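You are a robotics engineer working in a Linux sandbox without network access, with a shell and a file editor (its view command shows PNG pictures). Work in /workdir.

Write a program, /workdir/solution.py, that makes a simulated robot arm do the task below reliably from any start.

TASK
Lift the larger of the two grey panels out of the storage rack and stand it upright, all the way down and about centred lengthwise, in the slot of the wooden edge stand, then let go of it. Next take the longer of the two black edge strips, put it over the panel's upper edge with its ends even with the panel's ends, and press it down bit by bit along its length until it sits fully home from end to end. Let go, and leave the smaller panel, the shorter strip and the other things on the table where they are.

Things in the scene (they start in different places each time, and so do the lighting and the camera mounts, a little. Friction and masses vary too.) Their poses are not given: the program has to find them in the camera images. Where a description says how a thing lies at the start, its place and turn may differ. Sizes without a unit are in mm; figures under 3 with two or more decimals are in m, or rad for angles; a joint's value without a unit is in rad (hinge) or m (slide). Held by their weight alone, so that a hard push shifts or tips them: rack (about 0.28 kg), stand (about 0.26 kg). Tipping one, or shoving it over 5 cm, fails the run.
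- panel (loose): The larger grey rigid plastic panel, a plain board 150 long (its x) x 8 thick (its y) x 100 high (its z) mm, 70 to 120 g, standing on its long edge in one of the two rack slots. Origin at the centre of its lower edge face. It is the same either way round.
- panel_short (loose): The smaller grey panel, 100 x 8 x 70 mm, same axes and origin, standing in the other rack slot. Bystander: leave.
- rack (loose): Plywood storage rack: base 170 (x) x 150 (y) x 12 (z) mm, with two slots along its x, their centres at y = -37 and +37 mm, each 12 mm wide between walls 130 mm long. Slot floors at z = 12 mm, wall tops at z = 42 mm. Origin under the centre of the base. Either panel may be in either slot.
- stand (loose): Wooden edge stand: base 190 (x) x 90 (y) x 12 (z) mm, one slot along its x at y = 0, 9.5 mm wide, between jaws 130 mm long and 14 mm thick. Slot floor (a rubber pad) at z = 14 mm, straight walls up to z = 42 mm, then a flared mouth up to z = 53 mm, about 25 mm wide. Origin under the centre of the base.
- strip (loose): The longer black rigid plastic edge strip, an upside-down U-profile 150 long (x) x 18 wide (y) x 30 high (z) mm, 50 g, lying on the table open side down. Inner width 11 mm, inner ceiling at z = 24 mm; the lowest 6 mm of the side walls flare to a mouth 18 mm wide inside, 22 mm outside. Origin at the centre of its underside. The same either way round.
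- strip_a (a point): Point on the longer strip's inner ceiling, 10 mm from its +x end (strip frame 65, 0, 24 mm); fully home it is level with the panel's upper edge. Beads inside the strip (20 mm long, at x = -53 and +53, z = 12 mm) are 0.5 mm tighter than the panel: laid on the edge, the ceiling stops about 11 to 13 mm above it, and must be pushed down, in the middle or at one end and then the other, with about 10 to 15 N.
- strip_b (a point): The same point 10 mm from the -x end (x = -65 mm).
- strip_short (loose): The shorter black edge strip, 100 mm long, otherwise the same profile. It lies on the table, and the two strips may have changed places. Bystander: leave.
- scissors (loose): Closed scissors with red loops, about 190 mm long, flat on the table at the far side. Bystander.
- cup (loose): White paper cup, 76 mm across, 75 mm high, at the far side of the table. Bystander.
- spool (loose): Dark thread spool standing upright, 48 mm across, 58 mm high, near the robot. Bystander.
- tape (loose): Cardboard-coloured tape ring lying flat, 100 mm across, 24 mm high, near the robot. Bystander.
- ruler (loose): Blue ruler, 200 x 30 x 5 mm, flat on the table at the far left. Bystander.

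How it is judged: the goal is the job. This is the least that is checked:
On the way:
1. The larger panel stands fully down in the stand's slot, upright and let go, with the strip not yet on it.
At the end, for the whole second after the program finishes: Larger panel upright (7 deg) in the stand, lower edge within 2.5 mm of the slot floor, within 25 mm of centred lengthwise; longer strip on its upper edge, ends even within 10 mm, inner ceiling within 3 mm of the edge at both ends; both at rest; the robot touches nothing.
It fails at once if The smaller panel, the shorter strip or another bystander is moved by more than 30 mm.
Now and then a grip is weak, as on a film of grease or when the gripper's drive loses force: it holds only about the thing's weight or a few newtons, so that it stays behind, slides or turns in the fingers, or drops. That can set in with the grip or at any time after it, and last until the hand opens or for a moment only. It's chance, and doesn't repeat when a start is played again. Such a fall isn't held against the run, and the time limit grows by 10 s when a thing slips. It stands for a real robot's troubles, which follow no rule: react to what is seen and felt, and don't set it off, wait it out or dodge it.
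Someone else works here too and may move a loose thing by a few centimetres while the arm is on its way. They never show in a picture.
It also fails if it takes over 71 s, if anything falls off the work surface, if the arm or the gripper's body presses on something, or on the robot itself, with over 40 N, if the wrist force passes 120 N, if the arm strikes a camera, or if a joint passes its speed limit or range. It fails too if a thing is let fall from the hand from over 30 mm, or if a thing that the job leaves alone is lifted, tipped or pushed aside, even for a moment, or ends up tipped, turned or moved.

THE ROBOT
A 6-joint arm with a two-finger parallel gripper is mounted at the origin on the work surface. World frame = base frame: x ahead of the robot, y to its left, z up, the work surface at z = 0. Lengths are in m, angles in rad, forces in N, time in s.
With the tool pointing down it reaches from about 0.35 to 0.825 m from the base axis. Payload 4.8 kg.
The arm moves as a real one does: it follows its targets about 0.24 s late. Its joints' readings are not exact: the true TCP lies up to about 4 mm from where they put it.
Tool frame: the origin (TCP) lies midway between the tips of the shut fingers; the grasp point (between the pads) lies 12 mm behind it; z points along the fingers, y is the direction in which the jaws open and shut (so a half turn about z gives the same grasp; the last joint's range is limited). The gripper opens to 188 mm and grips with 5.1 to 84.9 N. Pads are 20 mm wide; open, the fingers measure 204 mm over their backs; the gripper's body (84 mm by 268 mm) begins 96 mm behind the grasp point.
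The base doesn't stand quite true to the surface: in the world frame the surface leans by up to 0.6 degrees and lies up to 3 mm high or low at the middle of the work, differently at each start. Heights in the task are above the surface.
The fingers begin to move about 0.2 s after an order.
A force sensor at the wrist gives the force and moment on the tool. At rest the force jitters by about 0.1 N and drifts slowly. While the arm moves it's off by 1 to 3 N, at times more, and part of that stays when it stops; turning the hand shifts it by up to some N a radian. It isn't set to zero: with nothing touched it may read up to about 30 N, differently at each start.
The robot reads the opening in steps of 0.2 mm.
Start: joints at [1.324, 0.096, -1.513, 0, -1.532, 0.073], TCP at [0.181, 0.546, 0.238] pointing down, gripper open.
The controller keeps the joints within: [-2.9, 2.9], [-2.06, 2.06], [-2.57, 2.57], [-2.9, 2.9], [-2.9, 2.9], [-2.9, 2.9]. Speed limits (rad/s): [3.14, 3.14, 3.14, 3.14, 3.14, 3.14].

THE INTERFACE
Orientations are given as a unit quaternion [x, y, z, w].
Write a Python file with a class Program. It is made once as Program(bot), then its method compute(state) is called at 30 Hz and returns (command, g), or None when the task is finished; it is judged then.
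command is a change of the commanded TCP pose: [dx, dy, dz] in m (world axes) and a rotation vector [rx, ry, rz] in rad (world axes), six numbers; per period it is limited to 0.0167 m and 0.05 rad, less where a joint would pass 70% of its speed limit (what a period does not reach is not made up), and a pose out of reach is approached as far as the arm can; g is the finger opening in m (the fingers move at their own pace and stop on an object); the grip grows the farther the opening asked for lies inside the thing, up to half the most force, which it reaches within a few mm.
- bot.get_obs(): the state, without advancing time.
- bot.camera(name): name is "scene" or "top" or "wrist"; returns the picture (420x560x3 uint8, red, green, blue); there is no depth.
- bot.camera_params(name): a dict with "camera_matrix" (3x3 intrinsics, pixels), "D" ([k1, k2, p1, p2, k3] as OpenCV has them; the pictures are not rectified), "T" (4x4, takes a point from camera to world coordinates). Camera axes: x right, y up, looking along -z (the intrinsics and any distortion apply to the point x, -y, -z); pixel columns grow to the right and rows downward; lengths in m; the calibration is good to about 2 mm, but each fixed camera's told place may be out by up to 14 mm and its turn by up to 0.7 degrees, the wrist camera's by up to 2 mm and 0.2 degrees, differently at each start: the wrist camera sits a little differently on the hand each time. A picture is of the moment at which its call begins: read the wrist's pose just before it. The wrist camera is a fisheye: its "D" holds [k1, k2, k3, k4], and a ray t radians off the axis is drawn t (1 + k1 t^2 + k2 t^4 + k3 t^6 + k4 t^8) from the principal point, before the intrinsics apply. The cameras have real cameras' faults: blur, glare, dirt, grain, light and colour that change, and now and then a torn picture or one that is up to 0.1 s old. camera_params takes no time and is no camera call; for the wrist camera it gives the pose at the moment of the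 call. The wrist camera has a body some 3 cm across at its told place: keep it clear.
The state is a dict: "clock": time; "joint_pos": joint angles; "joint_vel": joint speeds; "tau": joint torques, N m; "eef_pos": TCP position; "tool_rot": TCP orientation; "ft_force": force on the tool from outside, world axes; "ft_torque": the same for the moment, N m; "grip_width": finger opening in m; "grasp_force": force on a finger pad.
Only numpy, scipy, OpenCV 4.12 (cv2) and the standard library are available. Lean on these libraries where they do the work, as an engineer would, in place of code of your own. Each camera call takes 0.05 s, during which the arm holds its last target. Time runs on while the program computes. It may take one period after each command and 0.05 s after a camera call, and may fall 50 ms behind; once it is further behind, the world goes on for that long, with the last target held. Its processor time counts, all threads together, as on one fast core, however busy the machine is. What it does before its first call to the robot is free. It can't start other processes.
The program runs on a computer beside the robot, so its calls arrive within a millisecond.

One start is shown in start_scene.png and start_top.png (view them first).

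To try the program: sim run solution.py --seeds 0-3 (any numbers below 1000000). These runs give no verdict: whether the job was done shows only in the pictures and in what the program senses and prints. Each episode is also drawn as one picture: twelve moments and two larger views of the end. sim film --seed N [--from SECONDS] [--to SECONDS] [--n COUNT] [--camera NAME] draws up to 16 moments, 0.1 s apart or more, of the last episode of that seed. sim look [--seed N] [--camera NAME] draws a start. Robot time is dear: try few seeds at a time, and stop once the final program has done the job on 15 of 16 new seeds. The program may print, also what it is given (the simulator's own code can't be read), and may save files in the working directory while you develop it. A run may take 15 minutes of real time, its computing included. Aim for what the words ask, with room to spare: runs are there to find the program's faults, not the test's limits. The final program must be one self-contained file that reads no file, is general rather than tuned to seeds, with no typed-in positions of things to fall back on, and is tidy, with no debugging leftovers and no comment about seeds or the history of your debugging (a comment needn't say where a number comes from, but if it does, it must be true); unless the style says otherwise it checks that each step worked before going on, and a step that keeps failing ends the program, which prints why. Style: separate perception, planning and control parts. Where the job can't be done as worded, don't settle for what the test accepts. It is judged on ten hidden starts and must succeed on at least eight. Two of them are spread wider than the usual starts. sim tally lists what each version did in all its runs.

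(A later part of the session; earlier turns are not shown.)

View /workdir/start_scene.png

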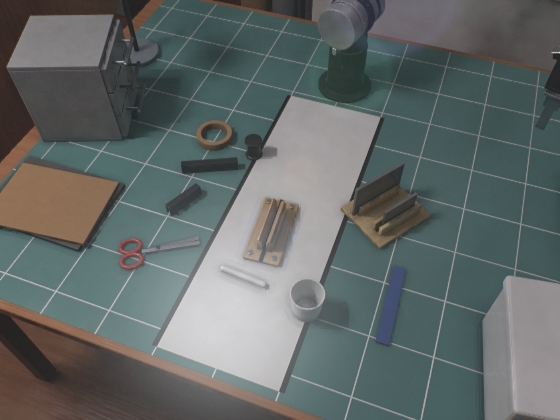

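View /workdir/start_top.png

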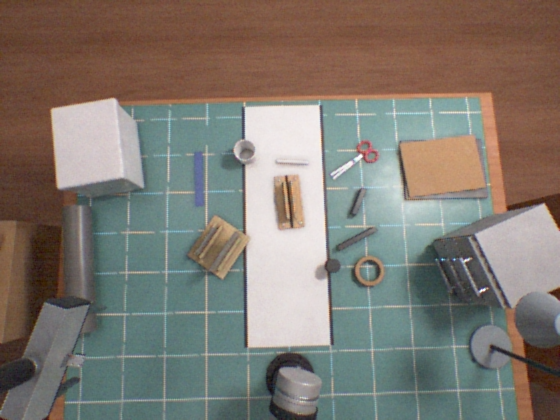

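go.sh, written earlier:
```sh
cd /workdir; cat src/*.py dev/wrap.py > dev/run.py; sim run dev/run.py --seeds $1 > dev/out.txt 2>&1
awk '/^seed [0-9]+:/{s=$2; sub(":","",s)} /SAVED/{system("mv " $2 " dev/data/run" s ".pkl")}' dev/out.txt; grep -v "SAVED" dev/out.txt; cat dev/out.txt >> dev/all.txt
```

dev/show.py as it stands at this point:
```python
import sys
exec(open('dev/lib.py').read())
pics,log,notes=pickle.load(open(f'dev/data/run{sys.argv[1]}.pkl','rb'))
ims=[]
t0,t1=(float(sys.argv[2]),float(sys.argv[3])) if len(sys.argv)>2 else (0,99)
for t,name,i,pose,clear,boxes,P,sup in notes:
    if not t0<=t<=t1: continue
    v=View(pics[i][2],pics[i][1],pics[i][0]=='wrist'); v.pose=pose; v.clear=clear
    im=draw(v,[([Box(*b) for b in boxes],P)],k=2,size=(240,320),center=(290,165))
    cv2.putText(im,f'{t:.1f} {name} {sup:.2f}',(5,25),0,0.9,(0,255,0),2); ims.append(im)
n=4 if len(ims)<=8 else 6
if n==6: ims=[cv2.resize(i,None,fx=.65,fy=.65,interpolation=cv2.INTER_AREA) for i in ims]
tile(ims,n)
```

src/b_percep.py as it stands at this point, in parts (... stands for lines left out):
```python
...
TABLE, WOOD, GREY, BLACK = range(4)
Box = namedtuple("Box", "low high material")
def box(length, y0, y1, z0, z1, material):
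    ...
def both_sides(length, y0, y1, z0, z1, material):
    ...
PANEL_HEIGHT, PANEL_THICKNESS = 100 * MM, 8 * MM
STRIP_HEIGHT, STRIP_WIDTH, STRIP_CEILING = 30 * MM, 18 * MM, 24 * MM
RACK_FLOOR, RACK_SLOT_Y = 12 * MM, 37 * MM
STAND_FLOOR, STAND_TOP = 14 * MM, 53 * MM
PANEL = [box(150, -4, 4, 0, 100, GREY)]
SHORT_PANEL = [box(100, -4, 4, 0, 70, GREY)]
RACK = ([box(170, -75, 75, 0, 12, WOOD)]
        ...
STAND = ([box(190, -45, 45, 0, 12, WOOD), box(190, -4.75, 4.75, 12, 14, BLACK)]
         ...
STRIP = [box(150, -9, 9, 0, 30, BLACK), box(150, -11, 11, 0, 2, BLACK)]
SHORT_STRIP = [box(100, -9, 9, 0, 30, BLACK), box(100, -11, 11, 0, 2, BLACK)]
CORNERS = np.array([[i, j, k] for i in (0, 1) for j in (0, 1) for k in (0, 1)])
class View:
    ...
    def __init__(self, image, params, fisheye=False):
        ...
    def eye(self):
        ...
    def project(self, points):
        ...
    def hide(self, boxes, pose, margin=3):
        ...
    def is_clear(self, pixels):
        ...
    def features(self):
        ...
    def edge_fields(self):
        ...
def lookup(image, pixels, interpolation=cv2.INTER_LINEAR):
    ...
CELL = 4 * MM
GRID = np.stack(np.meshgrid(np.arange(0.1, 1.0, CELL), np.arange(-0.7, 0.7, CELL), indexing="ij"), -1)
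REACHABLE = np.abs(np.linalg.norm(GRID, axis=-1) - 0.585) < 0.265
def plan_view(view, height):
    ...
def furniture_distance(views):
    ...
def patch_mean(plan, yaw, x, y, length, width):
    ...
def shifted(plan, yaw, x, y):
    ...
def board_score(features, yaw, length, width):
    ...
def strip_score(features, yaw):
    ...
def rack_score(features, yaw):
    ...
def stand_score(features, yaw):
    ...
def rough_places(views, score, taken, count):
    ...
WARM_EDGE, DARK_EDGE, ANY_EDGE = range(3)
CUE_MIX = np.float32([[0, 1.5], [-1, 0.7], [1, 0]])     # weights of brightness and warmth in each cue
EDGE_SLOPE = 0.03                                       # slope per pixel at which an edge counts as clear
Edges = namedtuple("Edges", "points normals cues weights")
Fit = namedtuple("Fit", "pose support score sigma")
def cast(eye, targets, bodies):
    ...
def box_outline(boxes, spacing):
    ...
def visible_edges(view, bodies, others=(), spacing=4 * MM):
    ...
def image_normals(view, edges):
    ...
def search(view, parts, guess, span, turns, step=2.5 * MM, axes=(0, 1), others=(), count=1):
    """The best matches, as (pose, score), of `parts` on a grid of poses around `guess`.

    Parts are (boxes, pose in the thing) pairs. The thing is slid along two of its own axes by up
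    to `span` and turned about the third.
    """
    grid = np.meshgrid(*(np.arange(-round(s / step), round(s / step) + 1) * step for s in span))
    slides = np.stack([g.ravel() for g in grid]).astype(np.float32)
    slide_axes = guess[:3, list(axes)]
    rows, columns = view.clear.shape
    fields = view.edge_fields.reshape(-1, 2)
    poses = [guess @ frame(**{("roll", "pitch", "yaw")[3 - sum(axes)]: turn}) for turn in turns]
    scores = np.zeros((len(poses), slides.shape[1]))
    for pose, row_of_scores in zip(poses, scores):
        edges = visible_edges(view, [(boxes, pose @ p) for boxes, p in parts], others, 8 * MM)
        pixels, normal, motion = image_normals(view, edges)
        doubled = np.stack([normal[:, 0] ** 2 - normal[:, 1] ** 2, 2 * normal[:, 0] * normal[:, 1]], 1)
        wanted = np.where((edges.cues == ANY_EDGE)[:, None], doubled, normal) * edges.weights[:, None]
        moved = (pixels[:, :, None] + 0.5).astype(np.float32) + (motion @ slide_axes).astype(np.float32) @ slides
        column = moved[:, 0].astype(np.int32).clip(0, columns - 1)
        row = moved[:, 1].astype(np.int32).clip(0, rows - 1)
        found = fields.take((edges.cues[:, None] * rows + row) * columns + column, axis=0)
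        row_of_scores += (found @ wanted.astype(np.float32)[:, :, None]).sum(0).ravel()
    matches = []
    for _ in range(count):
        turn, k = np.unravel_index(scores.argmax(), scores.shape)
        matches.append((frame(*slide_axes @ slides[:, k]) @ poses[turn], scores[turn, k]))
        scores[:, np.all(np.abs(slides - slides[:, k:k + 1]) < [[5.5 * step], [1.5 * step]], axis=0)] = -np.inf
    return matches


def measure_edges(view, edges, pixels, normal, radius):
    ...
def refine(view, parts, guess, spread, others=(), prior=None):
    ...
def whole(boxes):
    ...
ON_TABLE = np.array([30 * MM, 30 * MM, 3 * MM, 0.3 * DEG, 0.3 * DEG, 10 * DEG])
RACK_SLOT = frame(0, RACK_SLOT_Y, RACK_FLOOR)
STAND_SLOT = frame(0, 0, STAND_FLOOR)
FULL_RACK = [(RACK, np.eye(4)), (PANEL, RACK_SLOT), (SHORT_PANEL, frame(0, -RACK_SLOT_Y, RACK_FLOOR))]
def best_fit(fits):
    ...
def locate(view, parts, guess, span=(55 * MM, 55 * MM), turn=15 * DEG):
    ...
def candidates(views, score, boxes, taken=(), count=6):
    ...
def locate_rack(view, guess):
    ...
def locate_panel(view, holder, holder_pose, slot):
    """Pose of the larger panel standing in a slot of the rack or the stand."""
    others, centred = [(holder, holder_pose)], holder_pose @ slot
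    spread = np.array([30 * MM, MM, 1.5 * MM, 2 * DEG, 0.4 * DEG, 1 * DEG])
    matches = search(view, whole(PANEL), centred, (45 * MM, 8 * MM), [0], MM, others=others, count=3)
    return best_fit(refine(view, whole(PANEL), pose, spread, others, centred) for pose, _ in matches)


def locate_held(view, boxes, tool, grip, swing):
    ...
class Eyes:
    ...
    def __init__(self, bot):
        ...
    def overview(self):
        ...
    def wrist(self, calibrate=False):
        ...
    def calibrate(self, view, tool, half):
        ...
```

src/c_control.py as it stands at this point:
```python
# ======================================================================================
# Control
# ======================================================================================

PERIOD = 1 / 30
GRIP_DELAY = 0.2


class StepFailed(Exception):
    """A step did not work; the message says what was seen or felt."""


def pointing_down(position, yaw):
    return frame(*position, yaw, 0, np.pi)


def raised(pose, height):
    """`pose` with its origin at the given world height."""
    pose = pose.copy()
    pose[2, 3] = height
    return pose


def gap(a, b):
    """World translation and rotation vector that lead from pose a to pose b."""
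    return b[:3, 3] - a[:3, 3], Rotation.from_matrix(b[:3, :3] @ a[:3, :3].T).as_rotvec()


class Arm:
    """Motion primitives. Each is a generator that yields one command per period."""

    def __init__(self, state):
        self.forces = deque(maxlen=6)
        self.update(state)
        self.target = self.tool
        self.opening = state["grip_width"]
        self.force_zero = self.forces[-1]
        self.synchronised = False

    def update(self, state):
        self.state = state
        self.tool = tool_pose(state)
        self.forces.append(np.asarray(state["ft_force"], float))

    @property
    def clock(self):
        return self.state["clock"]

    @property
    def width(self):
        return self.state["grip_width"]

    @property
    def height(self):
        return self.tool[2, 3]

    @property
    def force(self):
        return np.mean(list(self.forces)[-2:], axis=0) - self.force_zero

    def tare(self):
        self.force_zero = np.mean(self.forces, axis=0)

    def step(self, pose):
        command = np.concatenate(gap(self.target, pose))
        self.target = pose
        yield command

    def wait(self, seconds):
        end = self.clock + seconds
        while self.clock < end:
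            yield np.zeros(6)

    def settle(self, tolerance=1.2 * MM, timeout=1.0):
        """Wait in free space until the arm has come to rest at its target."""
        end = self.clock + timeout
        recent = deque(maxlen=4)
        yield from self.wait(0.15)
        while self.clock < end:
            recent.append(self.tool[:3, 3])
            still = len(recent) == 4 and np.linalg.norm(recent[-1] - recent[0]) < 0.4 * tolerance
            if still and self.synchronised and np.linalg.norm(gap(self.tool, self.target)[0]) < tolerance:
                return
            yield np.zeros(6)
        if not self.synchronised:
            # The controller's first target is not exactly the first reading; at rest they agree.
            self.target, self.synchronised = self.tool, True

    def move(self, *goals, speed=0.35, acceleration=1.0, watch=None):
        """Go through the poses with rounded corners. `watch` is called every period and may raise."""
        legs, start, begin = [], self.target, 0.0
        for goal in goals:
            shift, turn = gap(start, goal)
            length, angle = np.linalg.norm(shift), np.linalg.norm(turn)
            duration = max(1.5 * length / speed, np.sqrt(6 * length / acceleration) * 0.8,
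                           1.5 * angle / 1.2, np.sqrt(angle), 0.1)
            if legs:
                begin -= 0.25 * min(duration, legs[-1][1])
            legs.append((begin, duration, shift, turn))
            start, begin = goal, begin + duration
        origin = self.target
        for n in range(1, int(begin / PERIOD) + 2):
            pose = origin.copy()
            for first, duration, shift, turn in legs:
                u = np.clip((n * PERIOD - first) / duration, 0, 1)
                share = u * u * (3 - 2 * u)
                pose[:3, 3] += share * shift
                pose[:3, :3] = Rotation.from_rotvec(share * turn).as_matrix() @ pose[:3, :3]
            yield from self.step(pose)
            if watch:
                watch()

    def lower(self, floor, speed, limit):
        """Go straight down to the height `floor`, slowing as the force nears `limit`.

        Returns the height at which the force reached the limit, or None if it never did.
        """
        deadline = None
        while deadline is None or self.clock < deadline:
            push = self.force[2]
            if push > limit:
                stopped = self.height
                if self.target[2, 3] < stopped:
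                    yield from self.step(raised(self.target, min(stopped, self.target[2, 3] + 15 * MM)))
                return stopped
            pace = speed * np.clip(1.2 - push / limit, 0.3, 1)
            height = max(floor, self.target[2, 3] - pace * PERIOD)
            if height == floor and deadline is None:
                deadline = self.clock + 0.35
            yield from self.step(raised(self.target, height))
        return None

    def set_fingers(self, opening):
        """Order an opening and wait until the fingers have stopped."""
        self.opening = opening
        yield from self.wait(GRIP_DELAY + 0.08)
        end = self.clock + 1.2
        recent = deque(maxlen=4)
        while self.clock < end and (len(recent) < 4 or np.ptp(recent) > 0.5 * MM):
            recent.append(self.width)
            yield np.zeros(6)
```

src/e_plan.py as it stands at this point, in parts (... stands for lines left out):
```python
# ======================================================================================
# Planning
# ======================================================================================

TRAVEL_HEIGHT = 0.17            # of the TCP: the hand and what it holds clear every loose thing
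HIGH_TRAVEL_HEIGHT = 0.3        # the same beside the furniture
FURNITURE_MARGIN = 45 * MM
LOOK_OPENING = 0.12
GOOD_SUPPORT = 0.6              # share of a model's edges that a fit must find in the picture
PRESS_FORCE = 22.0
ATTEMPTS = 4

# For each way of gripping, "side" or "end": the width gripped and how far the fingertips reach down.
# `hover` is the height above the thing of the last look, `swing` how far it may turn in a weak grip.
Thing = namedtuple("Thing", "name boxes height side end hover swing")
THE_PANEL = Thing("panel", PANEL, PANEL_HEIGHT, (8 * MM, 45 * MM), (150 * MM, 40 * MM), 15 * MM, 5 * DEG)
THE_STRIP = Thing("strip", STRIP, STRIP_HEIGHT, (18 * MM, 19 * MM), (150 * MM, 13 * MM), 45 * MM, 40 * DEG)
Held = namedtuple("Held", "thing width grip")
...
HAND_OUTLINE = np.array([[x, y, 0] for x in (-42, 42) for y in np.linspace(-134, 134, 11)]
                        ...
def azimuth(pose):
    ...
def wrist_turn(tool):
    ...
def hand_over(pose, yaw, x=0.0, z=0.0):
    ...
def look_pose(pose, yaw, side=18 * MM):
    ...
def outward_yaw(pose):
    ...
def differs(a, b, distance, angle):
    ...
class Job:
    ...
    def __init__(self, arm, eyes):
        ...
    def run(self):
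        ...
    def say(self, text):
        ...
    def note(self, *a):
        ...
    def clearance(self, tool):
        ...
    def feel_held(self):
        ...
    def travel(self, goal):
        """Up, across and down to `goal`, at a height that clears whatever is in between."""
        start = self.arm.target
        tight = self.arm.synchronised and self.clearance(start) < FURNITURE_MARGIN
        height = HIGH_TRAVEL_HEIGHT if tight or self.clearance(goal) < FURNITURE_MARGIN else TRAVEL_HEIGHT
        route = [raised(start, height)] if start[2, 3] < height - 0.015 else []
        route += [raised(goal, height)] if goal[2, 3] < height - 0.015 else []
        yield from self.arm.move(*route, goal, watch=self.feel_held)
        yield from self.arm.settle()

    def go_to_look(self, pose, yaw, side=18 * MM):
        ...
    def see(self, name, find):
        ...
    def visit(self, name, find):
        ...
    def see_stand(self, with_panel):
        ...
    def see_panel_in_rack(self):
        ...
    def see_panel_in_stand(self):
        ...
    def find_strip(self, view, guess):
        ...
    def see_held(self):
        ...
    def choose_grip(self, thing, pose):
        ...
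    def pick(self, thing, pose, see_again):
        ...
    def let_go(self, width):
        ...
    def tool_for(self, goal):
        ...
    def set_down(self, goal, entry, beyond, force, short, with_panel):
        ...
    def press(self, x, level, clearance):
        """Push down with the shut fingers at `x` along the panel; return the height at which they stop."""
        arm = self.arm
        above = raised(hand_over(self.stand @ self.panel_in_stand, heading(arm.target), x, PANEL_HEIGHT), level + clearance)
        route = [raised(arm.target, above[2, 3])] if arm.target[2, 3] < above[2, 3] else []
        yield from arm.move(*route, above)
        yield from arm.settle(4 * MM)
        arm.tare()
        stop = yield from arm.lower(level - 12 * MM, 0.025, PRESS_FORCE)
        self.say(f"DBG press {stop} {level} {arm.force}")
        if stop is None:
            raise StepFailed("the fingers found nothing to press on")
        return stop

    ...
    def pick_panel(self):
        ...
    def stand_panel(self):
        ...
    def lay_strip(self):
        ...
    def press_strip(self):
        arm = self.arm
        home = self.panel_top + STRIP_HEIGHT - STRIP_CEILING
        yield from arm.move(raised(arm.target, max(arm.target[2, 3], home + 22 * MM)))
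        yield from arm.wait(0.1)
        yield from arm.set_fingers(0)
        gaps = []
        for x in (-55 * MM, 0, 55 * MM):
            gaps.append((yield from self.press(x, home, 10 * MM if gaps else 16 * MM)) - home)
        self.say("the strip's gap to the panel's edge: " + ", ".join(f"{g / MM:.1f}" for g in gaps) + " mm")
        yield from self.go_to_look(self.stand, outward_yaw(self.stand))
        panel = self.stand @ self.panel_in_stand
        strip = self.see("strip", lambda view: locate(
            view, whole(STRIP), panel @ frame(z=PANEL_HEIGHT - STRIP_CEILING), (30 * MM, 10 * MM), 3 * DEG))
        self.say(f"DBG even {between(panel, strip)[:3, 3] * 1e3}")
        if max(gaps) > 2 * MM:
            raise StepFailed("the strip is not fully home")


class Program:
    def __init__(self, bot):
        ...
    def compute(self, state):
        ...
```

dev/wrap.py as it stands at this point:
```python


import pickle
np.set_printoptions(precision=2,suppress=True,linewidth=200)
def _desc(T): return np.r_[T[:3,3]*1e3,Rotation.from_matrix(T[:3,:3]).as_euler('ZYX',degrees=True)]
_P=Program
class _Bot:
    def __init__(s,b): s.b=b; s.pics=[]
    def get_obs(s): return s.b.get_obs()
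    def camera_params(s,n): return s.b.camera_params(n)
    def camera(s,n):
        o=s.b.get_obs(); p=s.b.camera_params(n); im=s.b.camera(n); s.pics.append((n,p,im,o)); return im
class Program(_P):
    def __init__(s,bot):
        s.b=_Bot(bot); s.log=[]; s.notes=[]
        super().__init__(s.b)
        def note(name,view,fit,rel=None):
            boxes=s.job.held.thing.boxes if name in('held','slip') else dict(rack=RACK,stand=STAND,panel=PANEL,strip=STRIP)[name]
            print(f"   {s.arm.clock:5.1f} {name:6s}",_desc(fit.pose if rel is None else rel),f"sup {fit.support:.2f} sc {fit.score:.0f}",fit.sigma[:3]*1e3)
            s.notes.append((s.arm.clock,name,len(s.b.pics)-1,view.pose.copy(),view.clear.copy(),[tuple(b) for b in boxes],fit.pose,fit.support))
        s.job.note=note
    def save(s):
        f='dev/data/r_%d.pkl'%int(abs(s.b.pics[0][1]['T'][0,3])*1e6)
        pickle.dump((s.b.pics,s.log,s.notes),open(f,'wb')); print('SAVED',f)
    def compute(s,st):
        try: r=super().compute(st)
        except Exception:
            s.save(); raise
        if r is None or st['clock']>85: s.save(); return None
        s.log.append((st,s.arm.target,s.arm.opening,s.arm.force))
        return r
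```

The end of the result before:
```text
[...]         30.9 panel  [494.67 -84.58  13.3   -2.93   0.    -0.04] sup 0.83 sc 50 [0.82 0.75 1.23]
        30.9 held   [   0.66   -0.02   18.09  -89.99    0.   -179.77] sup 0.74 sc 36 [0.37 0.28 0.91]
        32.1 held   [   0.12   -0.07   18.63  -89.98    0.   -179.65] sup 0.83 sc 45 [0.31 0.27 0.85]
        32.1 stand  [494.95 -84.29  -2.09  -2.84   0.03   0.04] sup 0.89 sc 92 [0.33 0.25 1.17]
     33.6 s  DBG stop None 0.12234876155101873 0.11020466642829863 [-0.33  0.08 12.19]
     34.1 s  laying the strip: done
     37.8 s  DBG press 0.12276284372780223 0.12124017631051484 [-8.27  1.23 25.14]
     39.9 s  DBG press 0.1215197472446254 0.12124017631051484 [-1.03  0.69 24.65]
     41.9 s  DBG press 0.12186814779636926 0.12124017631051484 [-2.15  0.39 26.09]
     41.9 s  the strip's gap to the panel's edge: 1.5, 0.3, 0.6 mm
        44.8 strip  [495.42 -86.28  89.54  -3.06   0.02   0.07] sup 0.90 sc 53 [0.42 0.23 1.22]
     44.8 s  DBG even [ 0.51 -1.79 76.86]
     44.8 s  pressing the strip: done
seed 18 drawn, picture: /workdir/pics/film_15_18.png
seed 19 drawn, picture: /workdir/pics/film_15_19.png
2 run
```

```bash
cd /workdir; cat > dev/trace.py <<'E'
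import sys
exec(open('dev/lib.py').read())
pics,log,notes=pickle.load(open(f'dev/data/run{sys.argv[1]}.pkl','rb'))
for st,T,g,f in log[::int(sys.argv[4]) if len(sys.argv)>4 else 3]:
    if float(sys.argv[2])<st['clock']<float(sys.argv[3]): print(f"{st['clock']:.2f}",T[:3,3]*1e3,(st['eef_pos']-T[:3,3])*1e3,f,f"{st['grip_width']*1e3:.1f} {st['grasp_force']:.1f}")
E
python3 dev/trace.py 18 34.5 41; python3 dev/show.py 18 30 36
```

View /workdir/dev/m.png

```text
34.83 [728.22 168.17 143.54] [ 0.21 -0.06  4.38] [-0.14  0.15 -0.18] 17.9 18.6
34.93 [728.15 168.19 141.02] [ 0.31 -0.17  6.85] [-0.3  -0.05 -0.25] 17.9 18.6
35.03 [728.15 168.19 138.32] [0.99 0.01 9.17] [-0.16  0.06 -0.25] 17.9 18.6
35.13 [728.15 168.19 135.62] [1.4  0.14 9.57] [0.39 0.28 0.11] 17.9 18.6
35.23 [728.15 168.19 132.92] [ 0.82 -0.03  8.52] [ 0.52  0.24 -0.64] 17.9 18.6
35.33 [728.15 168.19 130.22] [ 0.49 -0.12  7.93] [ 0.51  0.24 -0.48] 17.9 18.6
35.43 [728.15 168.19 127.52] [ 0.3  -0.19  7.58] [ 0.49 -0.19 -0.33] 17.9 18.6
35.53 [728.15 168.19 124.82] [ 0.19 -0.21  7.4 ] [ 0.19 -0.04 -0.74] 17.9 18.6
35.63 [728.15 168.19 122.12] [ 0.13 -0.22  7.29] [ 0.06  0.17 -0.76] 17.9 18.6
35.73 [728.15 168.19 119.42] [ 0.11 -0.24  7.25] [-0.03  0.03 -0.23] 17.9 18.6
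35.83 [728.15 168.19 116.72] [ 0.08 -0.24  7.19] [ 0.13  0.27 -0.19] 17.9 18.6
35.93 [728.15 168.19 114.02] [ 0.41 -0.2   7.95] [0.28 0.15 2.1 ] 17.9 18.6
36.03 [728.15 168.19 112.79] [ 0.43 -0.17  6.36] [0.29 0.35 2.07] 17.9 18.6
36.13 [728.15 168.19 112.79] [ 0.26 -0.22  3.51] [0.52 0.71 1.86] 17.9 18.6
36.23 [728.15 168.19 112.79] [ 0.13 -0.26  1.71] [0.39 0.35 1.57] 17.9 18.6
36.33 [728.15 168.19 112.79] [ 0.12 -0.26  0.86] [0.04 0.27 1.96] 17.9 18.7
36.56 [728.15 168.19 112.79] [ 0.18 -0.26  0.49] [-0.31  0.16  3.07] 17.9 18.7
36.66 [728.15 168.19 112.79] [ 0.19 -0.16  0.41] [-0.08  0.3   3.35] 17.9 18.7
36.76 [728.15 168.19 112.79] [-0.27 -0.01 -0.58] [-0.3   0.44  0.46] 26.2 0.0
36.86 [728.15 168.19 112.79] [-0.46 -0.06 -1.01] [0.   0.04 0.39] 34.8 0.0
36.96 [728.15 168.19 112.79] [-0.48 -0.08 -1.05] [0.09 0.34 0.25] 35.9 0.0
37.06 [728.15 168.19 115.85] [-0.48 -0.05 -4.09] [0.01 0.16 0.39] 36.1 0.0
37.16 [728.15 168.19 127.99] [ -0.45  -0.06 -16.19] [0.03 0.17 0.5 ] 36.1 0.0
37.26 [728.15 168.19 141.73] [ -1.75  -0.42 -29.77] [ 0.65 -0.03 -0.06] 36.1 0.0
37.36 [728.15 168.19 148.63] [ -2.37  -0.63 -30.91] [-0.55  0.07 -0.44] 36.1 0.0
37.46 [728.15 168.19 148.64] [ -1.45  -0.35 -20.35] [ 0.2   0.01 -0.77] 36.1 0.0
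37.56 [728.15 168.19 148.64] [ -0.32  -0.04 -10.37] [0.44 0.18 1.27] 36.1 0.0
37.66 [728.15 168.19 148.64] [-0.18  0.03 -5.29] [-0.53  0.2   0.32] 36.1 0.0
37.76 [728.15 168.19 148.64] [-0.22  0.01 -2.83] [-0.01  0.05 -0.04] 33.3 0.0
37.86 [728.15 168.19 148.64] [-0.21  0.02 -1.54] [0.03 0.03 0.28] 13.7 0.0
37.96 [728.15 168.19 148.64] [-0.17  0.02 -0.87] [-0.56  0.21 -0.1 ] 1.7 0.0
38.06 [728.15 168.19 148.64] [-0.13  0.04 -0.48] [-0.18  0.4   0.18] 0.4 0.0
38.16 [725.07 167.67 148.3 ] [2.98 0.57 0.06] [-0.15  0.48  0.02] 0.4 0.0
38.26 [711.99 165.48 146.86] [16.05  2.76  2.  ] [ 0.3   0.29 -0.5 ] 0.4 0.0
38.36 [694.64 162.58 144.95] [30.9   4.87  6.18] [0.62 0.48 0.98] 0.4 0.0
38.46 [679.64 160.07 143.3 ] [36.97  4.84  6.3 ] [ 0.32  0.29 -0.36] 0.4 0.0
38.56 [673.63 159.06 142.64] [30.72  2.5   6.05] [-0.18  0.13 -0.01] 0.4 0.0
38.66 [673.63 159.06 142.64] [18.26 -0.13  5.2 ] [-0.45 -0.42 -0.74] 0.4 0.0
38.76 [673.63 159.06 142.64] [ 7.39 -1.99  4.38] [-0.09  0.01  0.64] 0.4 0.0
38.86 [673.63 159.06 142.64] [ 3.54 -1.84  2.78] [ 0.5   0.04 -0.18] 0.4 0.0
38.96 [673.63 159.06 142.64] [ 1.54 -1.22  1.47] [ 0.38  0.06 -0.03] 0.4 0.0
39.06 [673.63 159.06 141.81] [ 0.57 -0.61  1.53] [0.03 0.14 0.17] 0.4 0.0
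39.16 [673.63 159.06 139.31] [ 0.24 -0.15  3.6 ] [0.04 0.11 0.06] 0.4 0.0
39.26 [673.63 159.06 136.81] [0.52 0.25 5.14] [-0.01  0.15  0.22] 0.4 0.0
39.36 [673.63 159.06 134.31] [1.25 0.65 6.16] [-0.5  -0.25  0.48] 0.4 0.0
39.46 [673.63 159.06 131.81] [1.97 0.68 7.18] [-0.2   0.14  1.17] 0.4 1.2
39.56 [673.63 159.06 129.36] [1.92 0.4  9.03] [-0.28  0.12  5.67] 0.4 3.1
39.66 [673.63 159.06 127.19] [ 1.73  0.22 10.08] [-0.46  0.42  7.67] 0.4 3.7
39.76 [673.63 159.06 125.06] [ 1.45  0.11 10.61] [-0.46 -0.08  7.67] 0.4 3.7
39.86 [673.63 159.06 122.91] [ 1.16  0.05 11.19] [-0.   -0.21  7.72] 0.4 3.6
39.96 [673.63 159.06 120.76] [ 0.93 -0.04 11.86] [-0.19 -0.39  7.24] 0.4 3.5
40.06 [673.63 159.06 118.59] [ 0.71 -0.09 12.58] [ 0.05 -0.12  7.4 ] 0.4 3.6
40.16 [673.63 159.06 116.48] [ 0.43 -0.18 12.78] [-0.3  -0.02  7.97] 0.4 3.9
40.26 [673.63 159.06 114.77] [ 0.5  -0.31 13.7 ] [-1.41 -0.12 13.09] 0.4 7.2
40.36 [673.63 159.06 114.64] [ 0.62 -0.5  13.59] [-3.45 -0.29 18.92] 0.4 9.9
40.46 [673.63 159.06 128.05] [ 0.65 -0.31  0.  ] [-4.78 -0.44 22.34] 0.4 11.8
40.56 [673.63 159.06 132.99] [ 0.58  0.33 -4.98] [-5.21 -0.46 24.06] 0.4 12.1
40.66 [676.47 159.54 136.64] [-2.48  0.5  -8.4 ] [-1.21  0.28 15.86] 0.4 6.5
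40.76 [689.39 161.69 136.64] [-15.35  -1.54  -7.66] [ 0.1  -0.17  1.41] 0.4 0.1
40.86 [706.73 164.59 136.64] [-32.72  -4.38  -3.28] [-2.65 -0.82  0.28] 0.4 0.0
40.96 [721.79 167.11 136.64] [-38.11  -3.92  -0.98] [-0.28  0.25  0.44] 0.4 0.0
```

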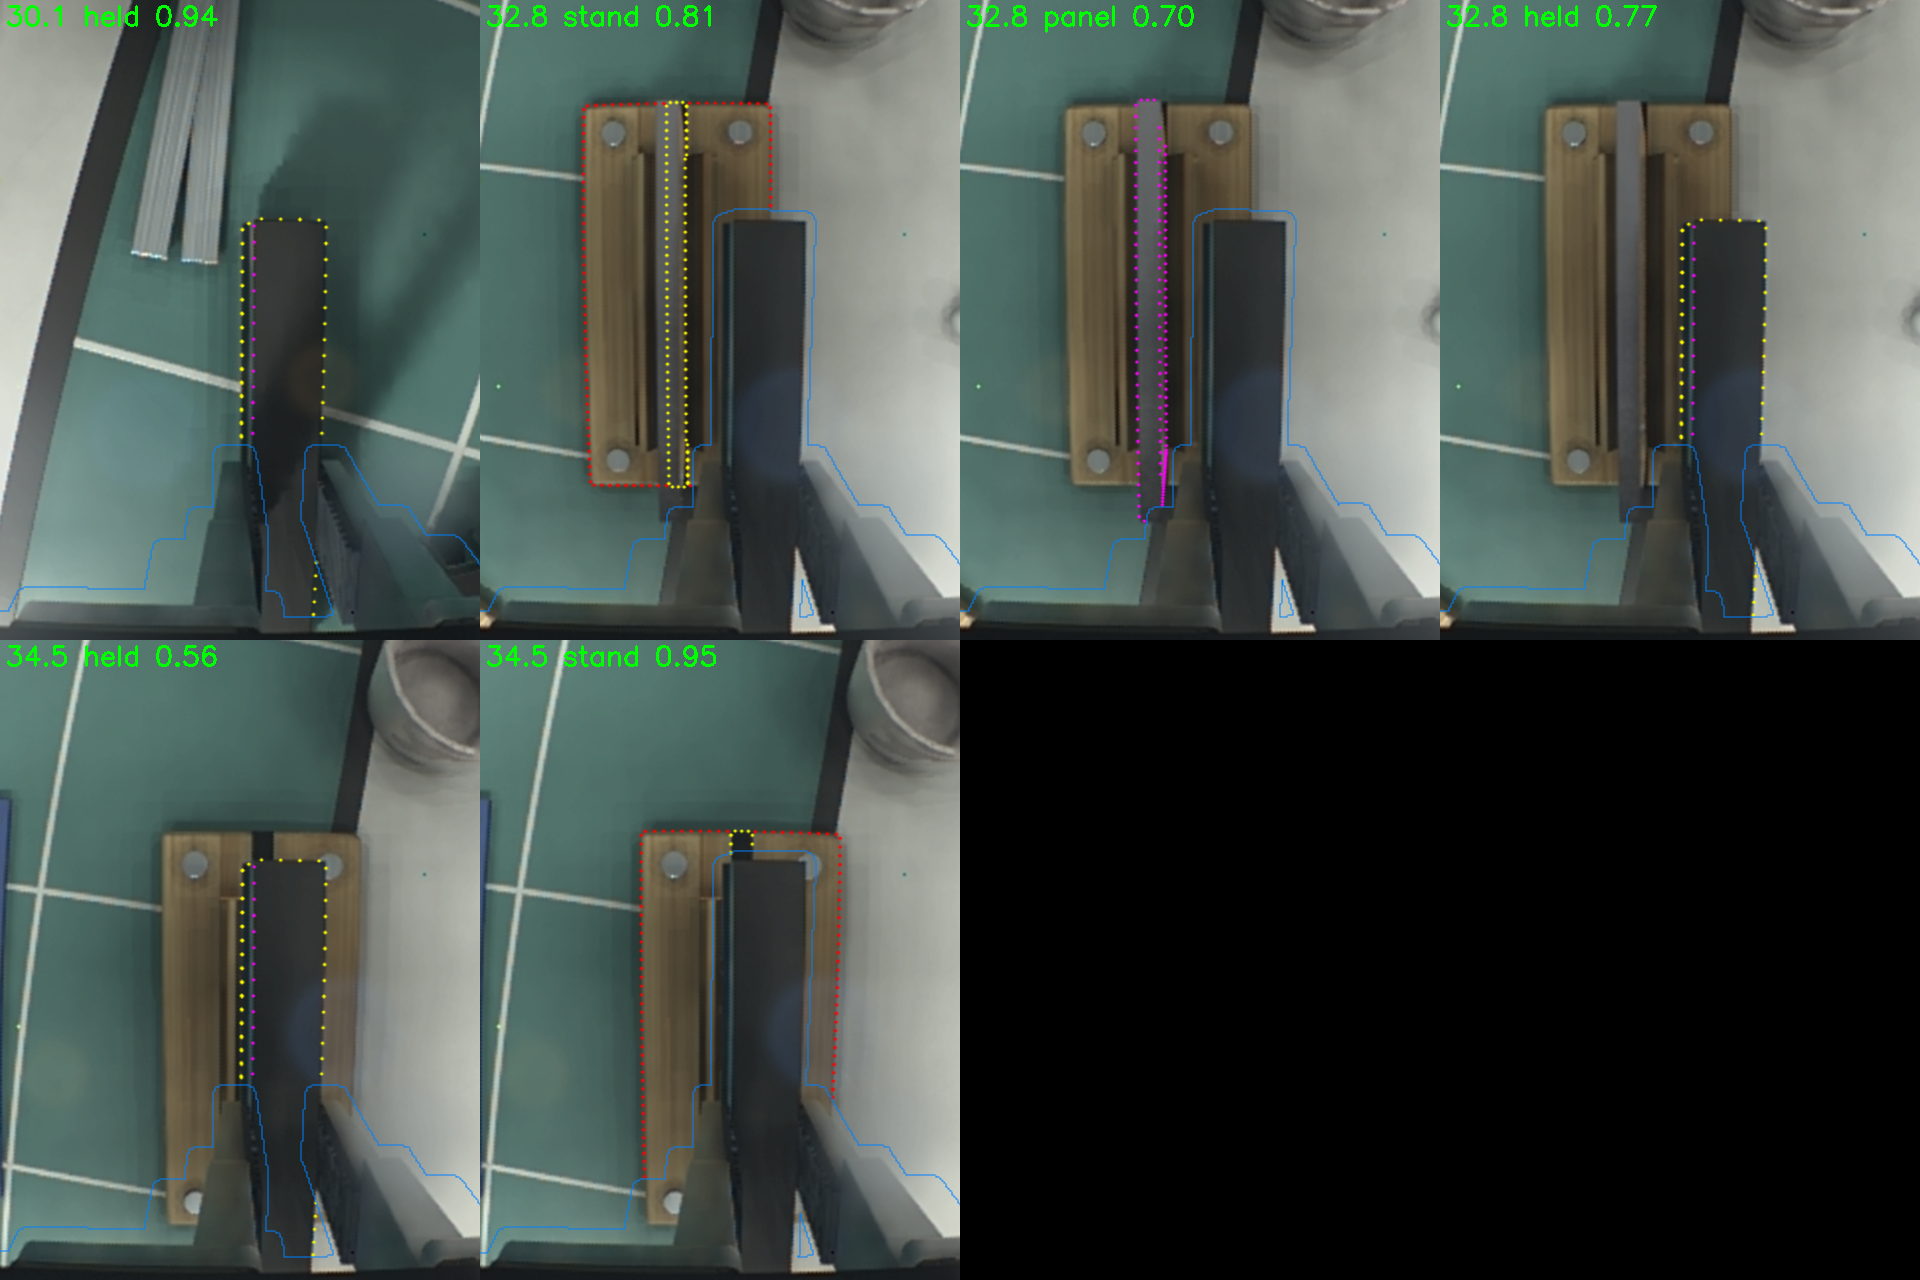

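```bash
cd /workdir; python3 dev/trace.py 18 10.5 19 12; python3 dev/trace.py 18 28.5 35 6;  python3 dev/trace.py 19 27 35 12
```

```text
10.57 [440.31 238.98  91.14] [ 0.21 -0.37 15.62] [ 0.08  0.34 -0.44] 44.1 0.0
10.97 [440.31 238.98  72.13] [ 0.26 -0.35 10.81] [ 0.4   0.07 -0.58] 44.1 0.0
11.37 [440.31 238.98  72.13] [ 0.06 -0.02  0.63] [-0.12 -0.32  0.01] 44.1 0.0
11.77 [440.31 238.98  72.13] [-0.07  0.21  0.09] [0.1  0.01 0.3 ] 7.8 42.4
12.17 [440.31 238.98  97.63] [ -2.6   -1.44 -17.49] [ 0.07 -0.17 -1.94] 7.8 42.4
12.62 [440.31 238.98 100.81] [-0.38  0.04 -4.13] [-0.    0.15 -1.45] 7.8 42.4
13.02 [443.19 237.66 167.36] [ -2.79   1.7  -41.2 ] [-0.87 -0.12 -1.59] 7.8 42.4
13.42 [533.38 196.29 170.  ] [-68.84  34.48   0.68] [-0.94  1.23 -1.12] 7.8 42.4
13.82 [646.83 144.25 170.  ] [-74.45  40.39   5.17] [-0.76 -0.44 -1.35] 7.8 42.4
14.22 [668.2  134.46 170.  ] [-10.18   7.05   4.15] [ 0.4  -0.54 -1.32] 7.8 42.4
14.62 [668.2  134.46 170.  ] [-0.51  0.55  0.83] [-0.31  0.29 -1.19] 7.8 42.4
15.12 [696.59 150.26 150.94] [-25.91 -15.4   17.56] [-0.62 -0.19 -0.26] 7.8 42.4
15.52 [728.06 167.77 129.83] [-12.92 -10.48   8.53] [ 1.33  1.47 -1.54] 7.8 42.4
15.92 [728.06 167.77 129.83] [-0.51 -0.84  0.62] [-0.43 -0.   -0.93] 7.8 42.4
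16.42 [727.81 167.85 121.13] [1.35 0.37 8.25] [-0.37 -0.28 -0.04] 7.8 42.4
16.82 [727.81 167.85 110.33] [0.47 0.24 7.67] [-0.1  -0.17 -0.71] 7.8 42.4
17.22 [727.81 167.85  99.53] [0.02 0.14 7.17] [-0.12 -0.05 -0.07] 7.8 42.4
17.62 [727.81 167.85  88.73] [-0.02  0.11  7.12] [-0.21  0.7  -0.18] 7.8 42.4
18.02 [727.81 167.85  77.93] [-0.04  0.09  7.11] [ 0.09 -0.21 -0.39] 7.8 42.4
18.42 [727.81 167.85  77.34] [-0.3   0.04  0.  ] [-0.91  0.09  9.73] 7.8 42.4
18.82 [727.81 167.85  77.34] [ 0.44  0.44 -1.75] [-0.36 -0.18  2.3 ] 24.7 0.0
28.69 [ 619.62 -222.     18.68] [-0.13 -0.23  7.17] [-0.5   0.13 -0.09] 34.0 0.0
28.89 [ 619.62 -222.     18.68] [-0.07 -0.24  1.69] [-0.39 -0.21  0.02] 34.0 0.0
29.09 [ 619.62 -222.     18.68] [ 0.01 -0.26  0.47] [-0.53  0.1   0.09] 34.0 0.0
29.29 [ 619.62 -222.     18.68] [-0.02 -0.27  0.21] [-0.4  -0.08  0.52] 17.7 42.4
29.49 [ 619.62 -222.     26.94] [ 0.   -0.28 -8.04] [-0.11 -0.03  0.63] 17.9 20.0
29.69 [ 619.62 -222.     31.18] [ -2.46   0.44 -12.22] [0.08 0.23 0.2 ] 17.9 18.6
29.89 [ 619.62 -222.     31.18] [-1.79  0.28 -5.27] [-0.6   0.01 -0.08] 17.9 18.6
30.09 [ 619.62 -222.     32.02] [-0.67 -0.06 -2.38] [-0.07 -0.47 -0.46] 17.9 18.6
30.34 [ 619.62 -222.     64.65] [ -0.67   0.09 -31.89] [-0.33 -0.04 -1.39] 17.9 18.6
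30.54 [ 619.62 -222.    119.84] [ -0.15   0.03 -62.54] [-1.86 -1.11 -1.56] 17.9 18.6
30.74 [ 620.23 -218.86  163.33] [  0.45  -3.42 -59.24] [-0.06  1.17 -0.38] 17.9 18.6
30.94 [ 625.79 -190.24  170.  ] [ -4.98 -31.67 -21.86] [ 0.46 -1.28  1.08] 17.9 18.6
31.14 [ 635.69 -139.22  170.  ] [-11.72 -61.02  -5.11] [-0.55  0.    0.69] 17.9 18.6
31.34 [648.17 -74.97 170.  ] [-13.23 -80.62   0.95] [-0.67 -1.11  0.18] 17.9 18.6
31.54 [661.43  -6.64 170.  ] [-15.48 -89.74   1.82] [ 0.34 -0.32 -0.25] 17.9 18.6
31.74 [673.71  56.58 170.  ] [-14.71 -87.2    4.6 ] [ 0.48 -0.01 -0.55] 17.9 18.6
31.94 [683.21 105.55 170.  ] [-11.93 -71.64   4.79] [-0.91  0.5   0.69] 17.9 18.6
32.14 [688.17 131.11 170.  ] [ -7.83 -39.65   4.76] [ 0.9   2.67 -0.15] 17.9 18.6
32.34 [688.51 132.84 170.  ] [ -2.62 -10.05   3.65] [0.35 1.38 0.63] 17.9 18.6
32.54 [688.51 132.84 170.  ] [-0.81 -1.75  1.1 ] [-0.2   0.38 -0.57] 17.9 18.6
32.74 [688.51 132.84 170.  ] [-0.23 -0.43  0.24] [-0.09  0.24 -0.41] 17.9 18.6
33.17 [704.01 146.54 161.42] [-14.7  -13.25   8.43] [-0.71 -0.02 -0.09] 17.9 18.6
33.37 [726.   165.97 149.26] [-27.01 -26.11  14.38] [-0.32 -1.28 -0.59] 17.9 18.6
33.57 [728.42 168.11 147.92] [ -7.75 -12.61   4.96] [ 0.51  0.64 -0.8 ] 17.9 18.6
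33.77 [728.42 168.11 147.92] [-1.85 -1.97  1.02] [-0.09  0.23 -0.26] 17.9 18.6
33.97 [728.42 168.11 147.92] [-0.98  2.54  0.41] [-0.44  0.17  0.13] 17.9 18.6
34.17 [728.42 168.11 147.92] [-0.37  1.38  0.19] [-0.11 -0.38 -0.06] 17.9 18.6
34.37 [728.42 168.11 147.92] [-0.34  1.42  0.05] [-0.47 -0.28  0.08] 17.9 18.6
34.83 [728.22 168.17 143.54] [ 0.21 -0.06  4.38] [-0.14  0.15 -0.18] 17.9 18.6
27.04 [ 425.01 -430.72   19.09] [ 0.08 -0.    0.84] [-0.03 -0.01 -0.21] 166.1 0.0
27.44 [ 425.01 -430.72   19.86] [ 0.06  0.01 -0.61] [-0.1   0.15  0.57] 149.4 42.5
27.84 [ 425.01 -430.72   28.59] [-2.43  2.25 -7.8 ] [-0.2   0.47 -1.04] 149.4 42.5
28.29 [ 425.01 -430.72   47.02] [ -0.29   0.35 -18.77] [-0.12  0.11 -0.97] 149.4 42.4
28.69 [ 425.02 -430.64  150.85] [  0.6   -0.49 -65.96] [ 0.1  -0.46 -1.24] 149.4 42.5
29.09 [ 431.6  -371.59  170.  ] [ -5.34 -47.76  -7.17] [-1.06 -1.67 -0.71] 149.4 42.4
29.49 [ 445.66 -245.35  170.  ] [ -7.12 -84.96   2.01] [-0.29 -0.43  0.01] 149.4 42.4
29.89 [ 460.23 -114.52  170.  ] [ -5.7  -84.37   2.69] [ 0.93 -0.13 -1.44] 149.4 42.4
30.29 [468.34 -41.7  170.  ] [ -1.46 -39.64   2.5 ] [ 0.65  1.19 -1.33] 149.4 42.5
30.69 [468.57 -39.59 170.  ] [ 0.4  -1.47  1.  ] [-0.18  0.37 -0.7 ] 149.4 42.4
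31.29 [484.53 -66.6  156.19] [-15.88  25.52  12.54] [-0.53  1.14  0.53] 149.4 42.4
31.69 [494.69 -83.79 147.39] [-4.03  4.94  2.76] [ 1.17  0.25 -0.54] 149.4 42.4
32.25 [494.79 -83.97 144.94] [-0.23 -0.54  2.56] [ 0.13  0.05 -0.15] 149.4 42.5
32.65 [494.95 -84.23 133.29] [ 1.65 -0.44  8.9 ] [-0.63 -0.62  0.47] 149.4 42.5
33.05 [494.95 -84.23 122.49] [0.15 0.01 7.25] [ 0.08 -0.08 -0.31] 149.4 42.5
33.45 [494.95 -84.23 118.65] [ 0.09 -0.53  3.97] [-0.6   0.06  9.72] 149.4 42.5
33.85 [494.95 -84.23 118.65] [ 0.21 -0.33  0.74] [0.28 0.48 0.54] 157.6 0.0
34.25 [494.95 -84.23 128.52] [ -0.    -0.42 -10.07] [-0.11 -0.19  0.47] 168.0 0.0
34.65 [494.95 -84.23 143.24] [-0.38 -0.1  -6.97] [-0.21  0.07  0.71] 168.0 0.0
```

```bash
cd /workdir; python3 - <<'E'
s=open('src/b_percep.py').read()
s=s.replace("< [[5.5 * step], [1.5 * step]], axis=0)","< [[14 * MM], [4 * MM]], axis=0)")
s=s.replace('''    return best_fit(refine(view, whole(PANEL), pose, spread, others, centred) for pose, _ in matches)''','''    starts = [centred] + [pose for pose, _ in matches]
    return best_fit(refine(view, whole(PANEL), pose, spread, others, centred) for pose in starts)''')
open('src/b_percep.py','w').write(s)
s=open('src/c_control.py').read()
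s=s.replace('''    def set_fingers(''','''    def lift(self, height):
        """Go straight up to `height`, and wait until the tool is well on its way there."""
        clear = max(height - 0.01, (self.height + height) / 2)
        yield from self.move(raised(self.target, height), acceleration=2.0)
        end = self.clock + 0.6
        while self.height < clear and self.clock < end:
            yield np.zeros(6)

    def set_fingers(''')
open('src/c_control.py','w').write(s)
s=open('src/e_plan.py').read()
s=s.replace('''        route += [raised(goal, height)] if goal[2, 3] < height - 0.015 else []
''','''        if goal[2, 3] < height - 0.015:
            nearby = height == TRAVEL_HEIGHT and not differs(start, goal, 0.12, 30 * DEG)
            route += [] if nearby and goal[2, 3] > LOOSE_HEIGHT else [raised(goal, LOOSE_HEIGHT if nearby else height)]
''')
s=s.replace('''TRAVEL_HEIGHT = 0.17 ''','''LOOSE_HEIGHT = 0.122            # nothing loose stands higher than this
TRAVEL_HEIGHT = 0.17 ''',1)
s=s.replace('''        route = [raised(arm.target, above[2, 3])] if arm.target[2, 3] < above[2, 3] else []
        yield from arm.move(*route, above)
''','''        yield from arm.move(above)
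''')
s=s.replace('''            raise StepFailed("the fingers found nothing to press on")
''','''            raise StepFailed("the fingers found nothing to press on")
        yield from arm.lift(stop + 10 * MM)
''')
s=s.replace('''        yield from arm.move(raised(arm.target, max(arm.target[2, 3], home + 22 * MM)))
        yield from arm.wait(0.1)
        yield from arm.set_fingers(0)
        gaps = []
        for x in (-55 * MM, 0, 55 * MM):
            gaps.append((yield from self.press(x, home, 10 * MM if gaps else 16 * MM)) - home)
''','''        yield from arm.lift(max(arm.target[2, 3], home + 26 * MM))
        yield from arm.set_fingers(0)
        gaps = []
        for x in PRESS_SPOTS:
            gaps.append((yield from self.press(x, home, 10 * MM if gaps else 18 * MM)) - home)
        for k in np.flatnonzero(np.array(gaps) > 1.2 * MM):
            gaps[k] = (yield from self.press(PRESS_SPOTS[k], home, 8 * MM)) - home
''')
s=s.replace("PRESS_FORCE = 22.0\n","PRESS_FORCE = 22.0\nPRESS_SPOTS = (-55 * MM, 0.0, 55 * MM)\n")
open('src/e_plan.py','w').write(s)
s=open('dev/wrap.py').read()
s=s.replace("        f='dev/data/r_","""        g=[(round(l[0]['clock'],1),round(l[0]['grasp_force'])) for l in s.log if l[2]<l[0]['grip_width']-.004 and l[0]['grip_width']>.005 and 3<l[0]['grasp_force']<38]
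        if len(g)>6: print('WEAKFORCE',g[3],g[len(g)//2],g[-1],len(g))
        f='dev/data/r_""")
open('dev/wrap.py','w').write(s)
E
cat > dev/brief.sh <<'E'
awk '/ sup /{ for(i=1;i<=NF;i++) if($i=="sup" && ($(i+1)<0.7 || $2=="slip")) print; next } /SAVED|drawn|printed|DBG press|: done/{next} {print}' /workdir/dev/out.txt
E
bash dev/go.sh 0,1,3,4,5,6,7,9 >/dev/null; bash dev/brief.sh
```

```text
seed 0: ran (45.92 s, 3.1 s of it while the program computed)
  peaks (forces smoothed over 0.04 s; joint_speed as a share of its limit): {'wrist_N': 29.75, 'joint_speed': 0.22}
         3.6 rack   [611.07 332.84   8.01  13.32  -0.04   0.3 ] sup 0.69 sc 129 [0.33 0.23 0.82]
         3.6 panel  [599.37 368.18  19.81  13.14  -0.06   0.29] sup 0.67 sc 42 [0.83 0.41 1.25]
     16.2 s  DBG stop 0.07475949975225878 0.07472829694569376 0.07029615177105455 [ 0.02  0.83 13.16]
        29.1 stand  [501.54 -28.17   1.07   3.34   0.1    0.05] sup 0.66 sc 58 [0.47 0.36 1.56]
        29.1 slip   [  0.11  -0.03  16.98   0.01   0.33 179.99] sup 0.86 sc 36 [0.93 0.23 2.78]
     29.1 s  the strip has slipped in the fingers
     32.1 s  DBG stop None 0.12016377599197335 0.11173787313637439 [-0.21 -0.29 11.6 ]
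     43.4 s  the strip's gap to the panel's edge: 0.1, 0.3, 0.4 mm
     44.5 s  DBG even [ 0.3  -0.7  77.61]
    WEAKFORCE (27.4, 12) (29.6, 12) (31.8, 12) 121
seed 1: ran (52.27 s, 2.5 s of it while the program computed)
  peaks (forces smoothed over 0.04 s; joint_speed as a share of its limit): {'wrist_N': 30.85, 'joint_speed': 0.24}
     15.5 s  DBG stop 0.07191851512134022 0.07189789912132004 0.07043491769230253 [-0.01  0.56 14.8 ]
        26.2 slip   [  -1.34    0.06   23.29    0.     -0.47 -180.  ] sup 0.95 sc 43 [0.51 0.21 2.69]
     26.2 s  the strip has slipped in the fingers
     27.6 s  laying the strip: the strip did not come along
     38.4 s  DBG stop None 0.11313104902042194 0.10418709670576227 [ 0.5   0.09 11.8 ]
     49.8 s  the strip's gap to the panel's edge: 0.4, 0.2, -0.1 mm
     50.9 s  DBG even [-1.38 -0.03 76.8 ]
seed 3: ran (45.95 s, 2.37 s of it while the program computed)
  peaks (forces smoothed over 0.04 s; joint_speed as a share of its limit): {'wrist_N': 27.56, 'joint_speed': 0.25}; upsets: ['stand was moved 25 mm at 9.9 s']
     14.8 s  DBG stop 0.06955326597956317 0.06952246893179179 0.06676450078214413 [-1.17  0.88 10.02]
        30.4 held   [  -0.33   -0.07   10.86 -180.      0.02 -179.99] sup 0.64 sc 19 [0.45 0.19 0.94]
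     33.5 s  DBG stop None 0.10970684889318026 0.10105434230410523 [-0.21 -0.59 12.75]
     42.7 s  the strip's gap to the panel's edge: 0.1, 0.3, 0.9 mm
     44.6 s  DBG even [-1.82 -0.63 76.78]
seed 4: ran (47.93 s, 2.94 s of it while the program computed)
  peaks (forces smoothed over 0.04 s; joint_speed as a share of its limit): {'wrist_N': 28.11, 'joint_speed': 0.28}
     15.8 s  DBG stop 0.07398108110972026 0.07396600252515165 0.07239490739328926 [-0.41  0.48 11.91]
     33.7 s  DBG stop None 0.11788097637173608 0.10787251950503002 [ 0.26  0.16 11.48]
     45.4 s  the strip's gap to the panel's edge: 0.4, 0.3, 0.1 mm
     46.6 s  DBG even [ 0.15  0.08 77.22]
seed 5: ran (47.44 s, 2.52 s of it while the program computed)
  peaks (forces smoothed over 0.04 s; joint_speed as a share of its limit): {'wrist_N': 28.17, 'joint_speed': 0.37}
     15.8 s  DBG stop 0.0731654896740875 0.07295478049462972 0.06611024295859963 [-1.91  0.22 10.44]
        30.5 panel  [585.76 -67.1   11.33   5.39  -0.06   0.3 ] sup 0.65 sc 28 [0.92 0.74 1.48]
        30.5 slip   [  2.02   0.34  22.5    0.12   3.84 180.  ] sup 0.81 sc 41 [0.84 0.22 4.22]
     30.5 s  the strip has slipped in the fingers
     33.4 s  DBG stop None 0.11992250333852081 0.11311356492037412 [-1.13 -0.28  6.1 ]
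     45.0 s  the strip's gap to the panel's edge: 0.0, 0.3, 0.4 mm
     46.1 s  DBG even [-0.49 -0.49 78.05]
seed 6: ran (46.08 s, 3.08 s of it while the program computed)
  peaks (forces smoothed over 0.04 s; joint_speed as a share of its limit): {'wrist_N': 13.56, 'joint_speed': 0.39}
         8.7 rack   [581.52 391.68   7.93 164.49  -0.14  -0.11] sup 0.69 sc 107 [0.26 0.23 0.7 ]
     18.4 s  DBG stop 0.10855830706428488 0.10846271397103585 0.07858924447895865 [-1.94  0.81 13.7 ]
     18.4 s  standing the panel: the panel jammed 30 mm short
        24.2 held   [  1.49  -0.09  60.48 -89.95   0.01 179.42] sup 0.69 sc 42 [0.38 0.29 0.92]
     25.4 s  DBG stop 0.10862057871582093 0.10855512323050985 0.07861434306466251 [-0.61  1.63 11.21]
     25.4 s  standing the panel: the panel jammed 30 mm short
        31.2 held   [  0.76  -0.12  61.15 -89.93   0.01 179.64] sup 0.60 sc 31 [0.38 0.28 0.88]
     33.6 s  DBG stop 0.08071597226664931 0.08069141832242874 0.07922727507489746 [-1.52  1.16 12.82]
        37.2 stand  [537.82 112.71   4.27 -18.2   -0.08  -0.41] sup 0.66 sc 90 [0.51 0.23 1.48]
        37.2 panel  [537.45 113.02  18.21 -18.28  -0.08  -0.71] sup 0.49 sc 15 [0.84 0.85 1.38]
        37.2 panel  [537.46 113.05  18.23 -18.3   -0.08  -0.69] sup 0.44 sc 10 [0.88 0.91 1.45]
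     37.2 s  standing the panel: the panel is not to be seen where it should be
        37.6 stand  [537.69 112.47   4.31 -18.17  -0.15  -0.71] sup 0.68 sc 93 [0.48 0.23 1.48]
        37.6 panel  [537.7  112.28  18.22 -17.18  -0.18   2.48] sup 0.55 sc 16 [0.94 0.73 1.45]
        37.6 panel  [537.44 112.7   18.35 -18.21  -0.15  -0.84] sup 0.43 sc 9 [0.89 0.92 1.47]
        40.4 rack   [580.08 392.9    8.63 164.39  -0.06  -0.13] sup 0.66 sc 111 [0.39 0.27 1.25]
        40.4 panel  [553.18 361.11  20.62 164.57  -0.04  -1.37] sup 0.55 sc 29 [1.15 0.78 1.47]
        40.4 panel  [553.09 360.71  20.67 164.54  -0.04  -1.13] sup 0.61 sc 38 [1.13 0.69 1.46]
        44.1 rack   [581.72 393.63   8.38 163.43  -0.23  -0.34] sup 0.63 sc 114 [0.26 0.19 0.6 ]
        44.1 panel  [578.19 356.59  19.83 163.71  -0.25   3.19] sup 0.45 sc 11 [1.28 0.87 1.48]
        44.1 panel  [578.95 356.35  19.82 163.69  -0.25   3.21] sup 0.42 sc 8 [1.74 0.9  1.49]
     44.1 s  standing the panel: the panel is not to be seen where it should be
     44.8 s  giving up: standing the panel failed 4 times
seed 7: ran (42.07 s, 1.68 s of it while the program computed)
  peaks (forces smoothed over 0.04 s; joint_speed as a share of its limit): {'wrist_N': 26.31, 'joint_speed': 0.41}
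     15.2 s  DBG stop 0.07200031746656343 0.07194882604920311 0.06950822989366641 [-1.35 -0.44 11.94]
     30.4 s  DBG stop None 0.11274975879275181 0.1042347384757583 [ 0.06 -0.36 10.84]
     39.3 s  the strip's gap to the panel's edge: 0.5, 0.3, 0.7 mm
     40.7 s  DBG even [-2.72  0.24 76.94]
seed 9: ran (45.38 s, 2.94 s of it while the program computed)
  peaks (forces smoothed over 0.04 s; joint_speed as a share of its limit): {'wrist_N': 31.47, 'joint_speed': 0.42}; upsets: ['stand was moved 22 mm at 11.3 s']
     15.6 s  DBG stop 0.07180088852556121 0.07178823049273196 0.06845682133917505 [ 0.02  0.86 11.37]
     30.9 s  DBG stop None 0.10882657921209285 0.10302666395645822 [-0.09  0.08  4.05]
     42.5 s  the strip's gap to the panel's edge: 0.4, 0.2, -0.1 mm
     44.0 s  DBG even [ 1.38 -0.65 78.88]
    WEAKFORCE (27.1, 30) (28.9, 30) (30.8, 30) 104
8 run
```

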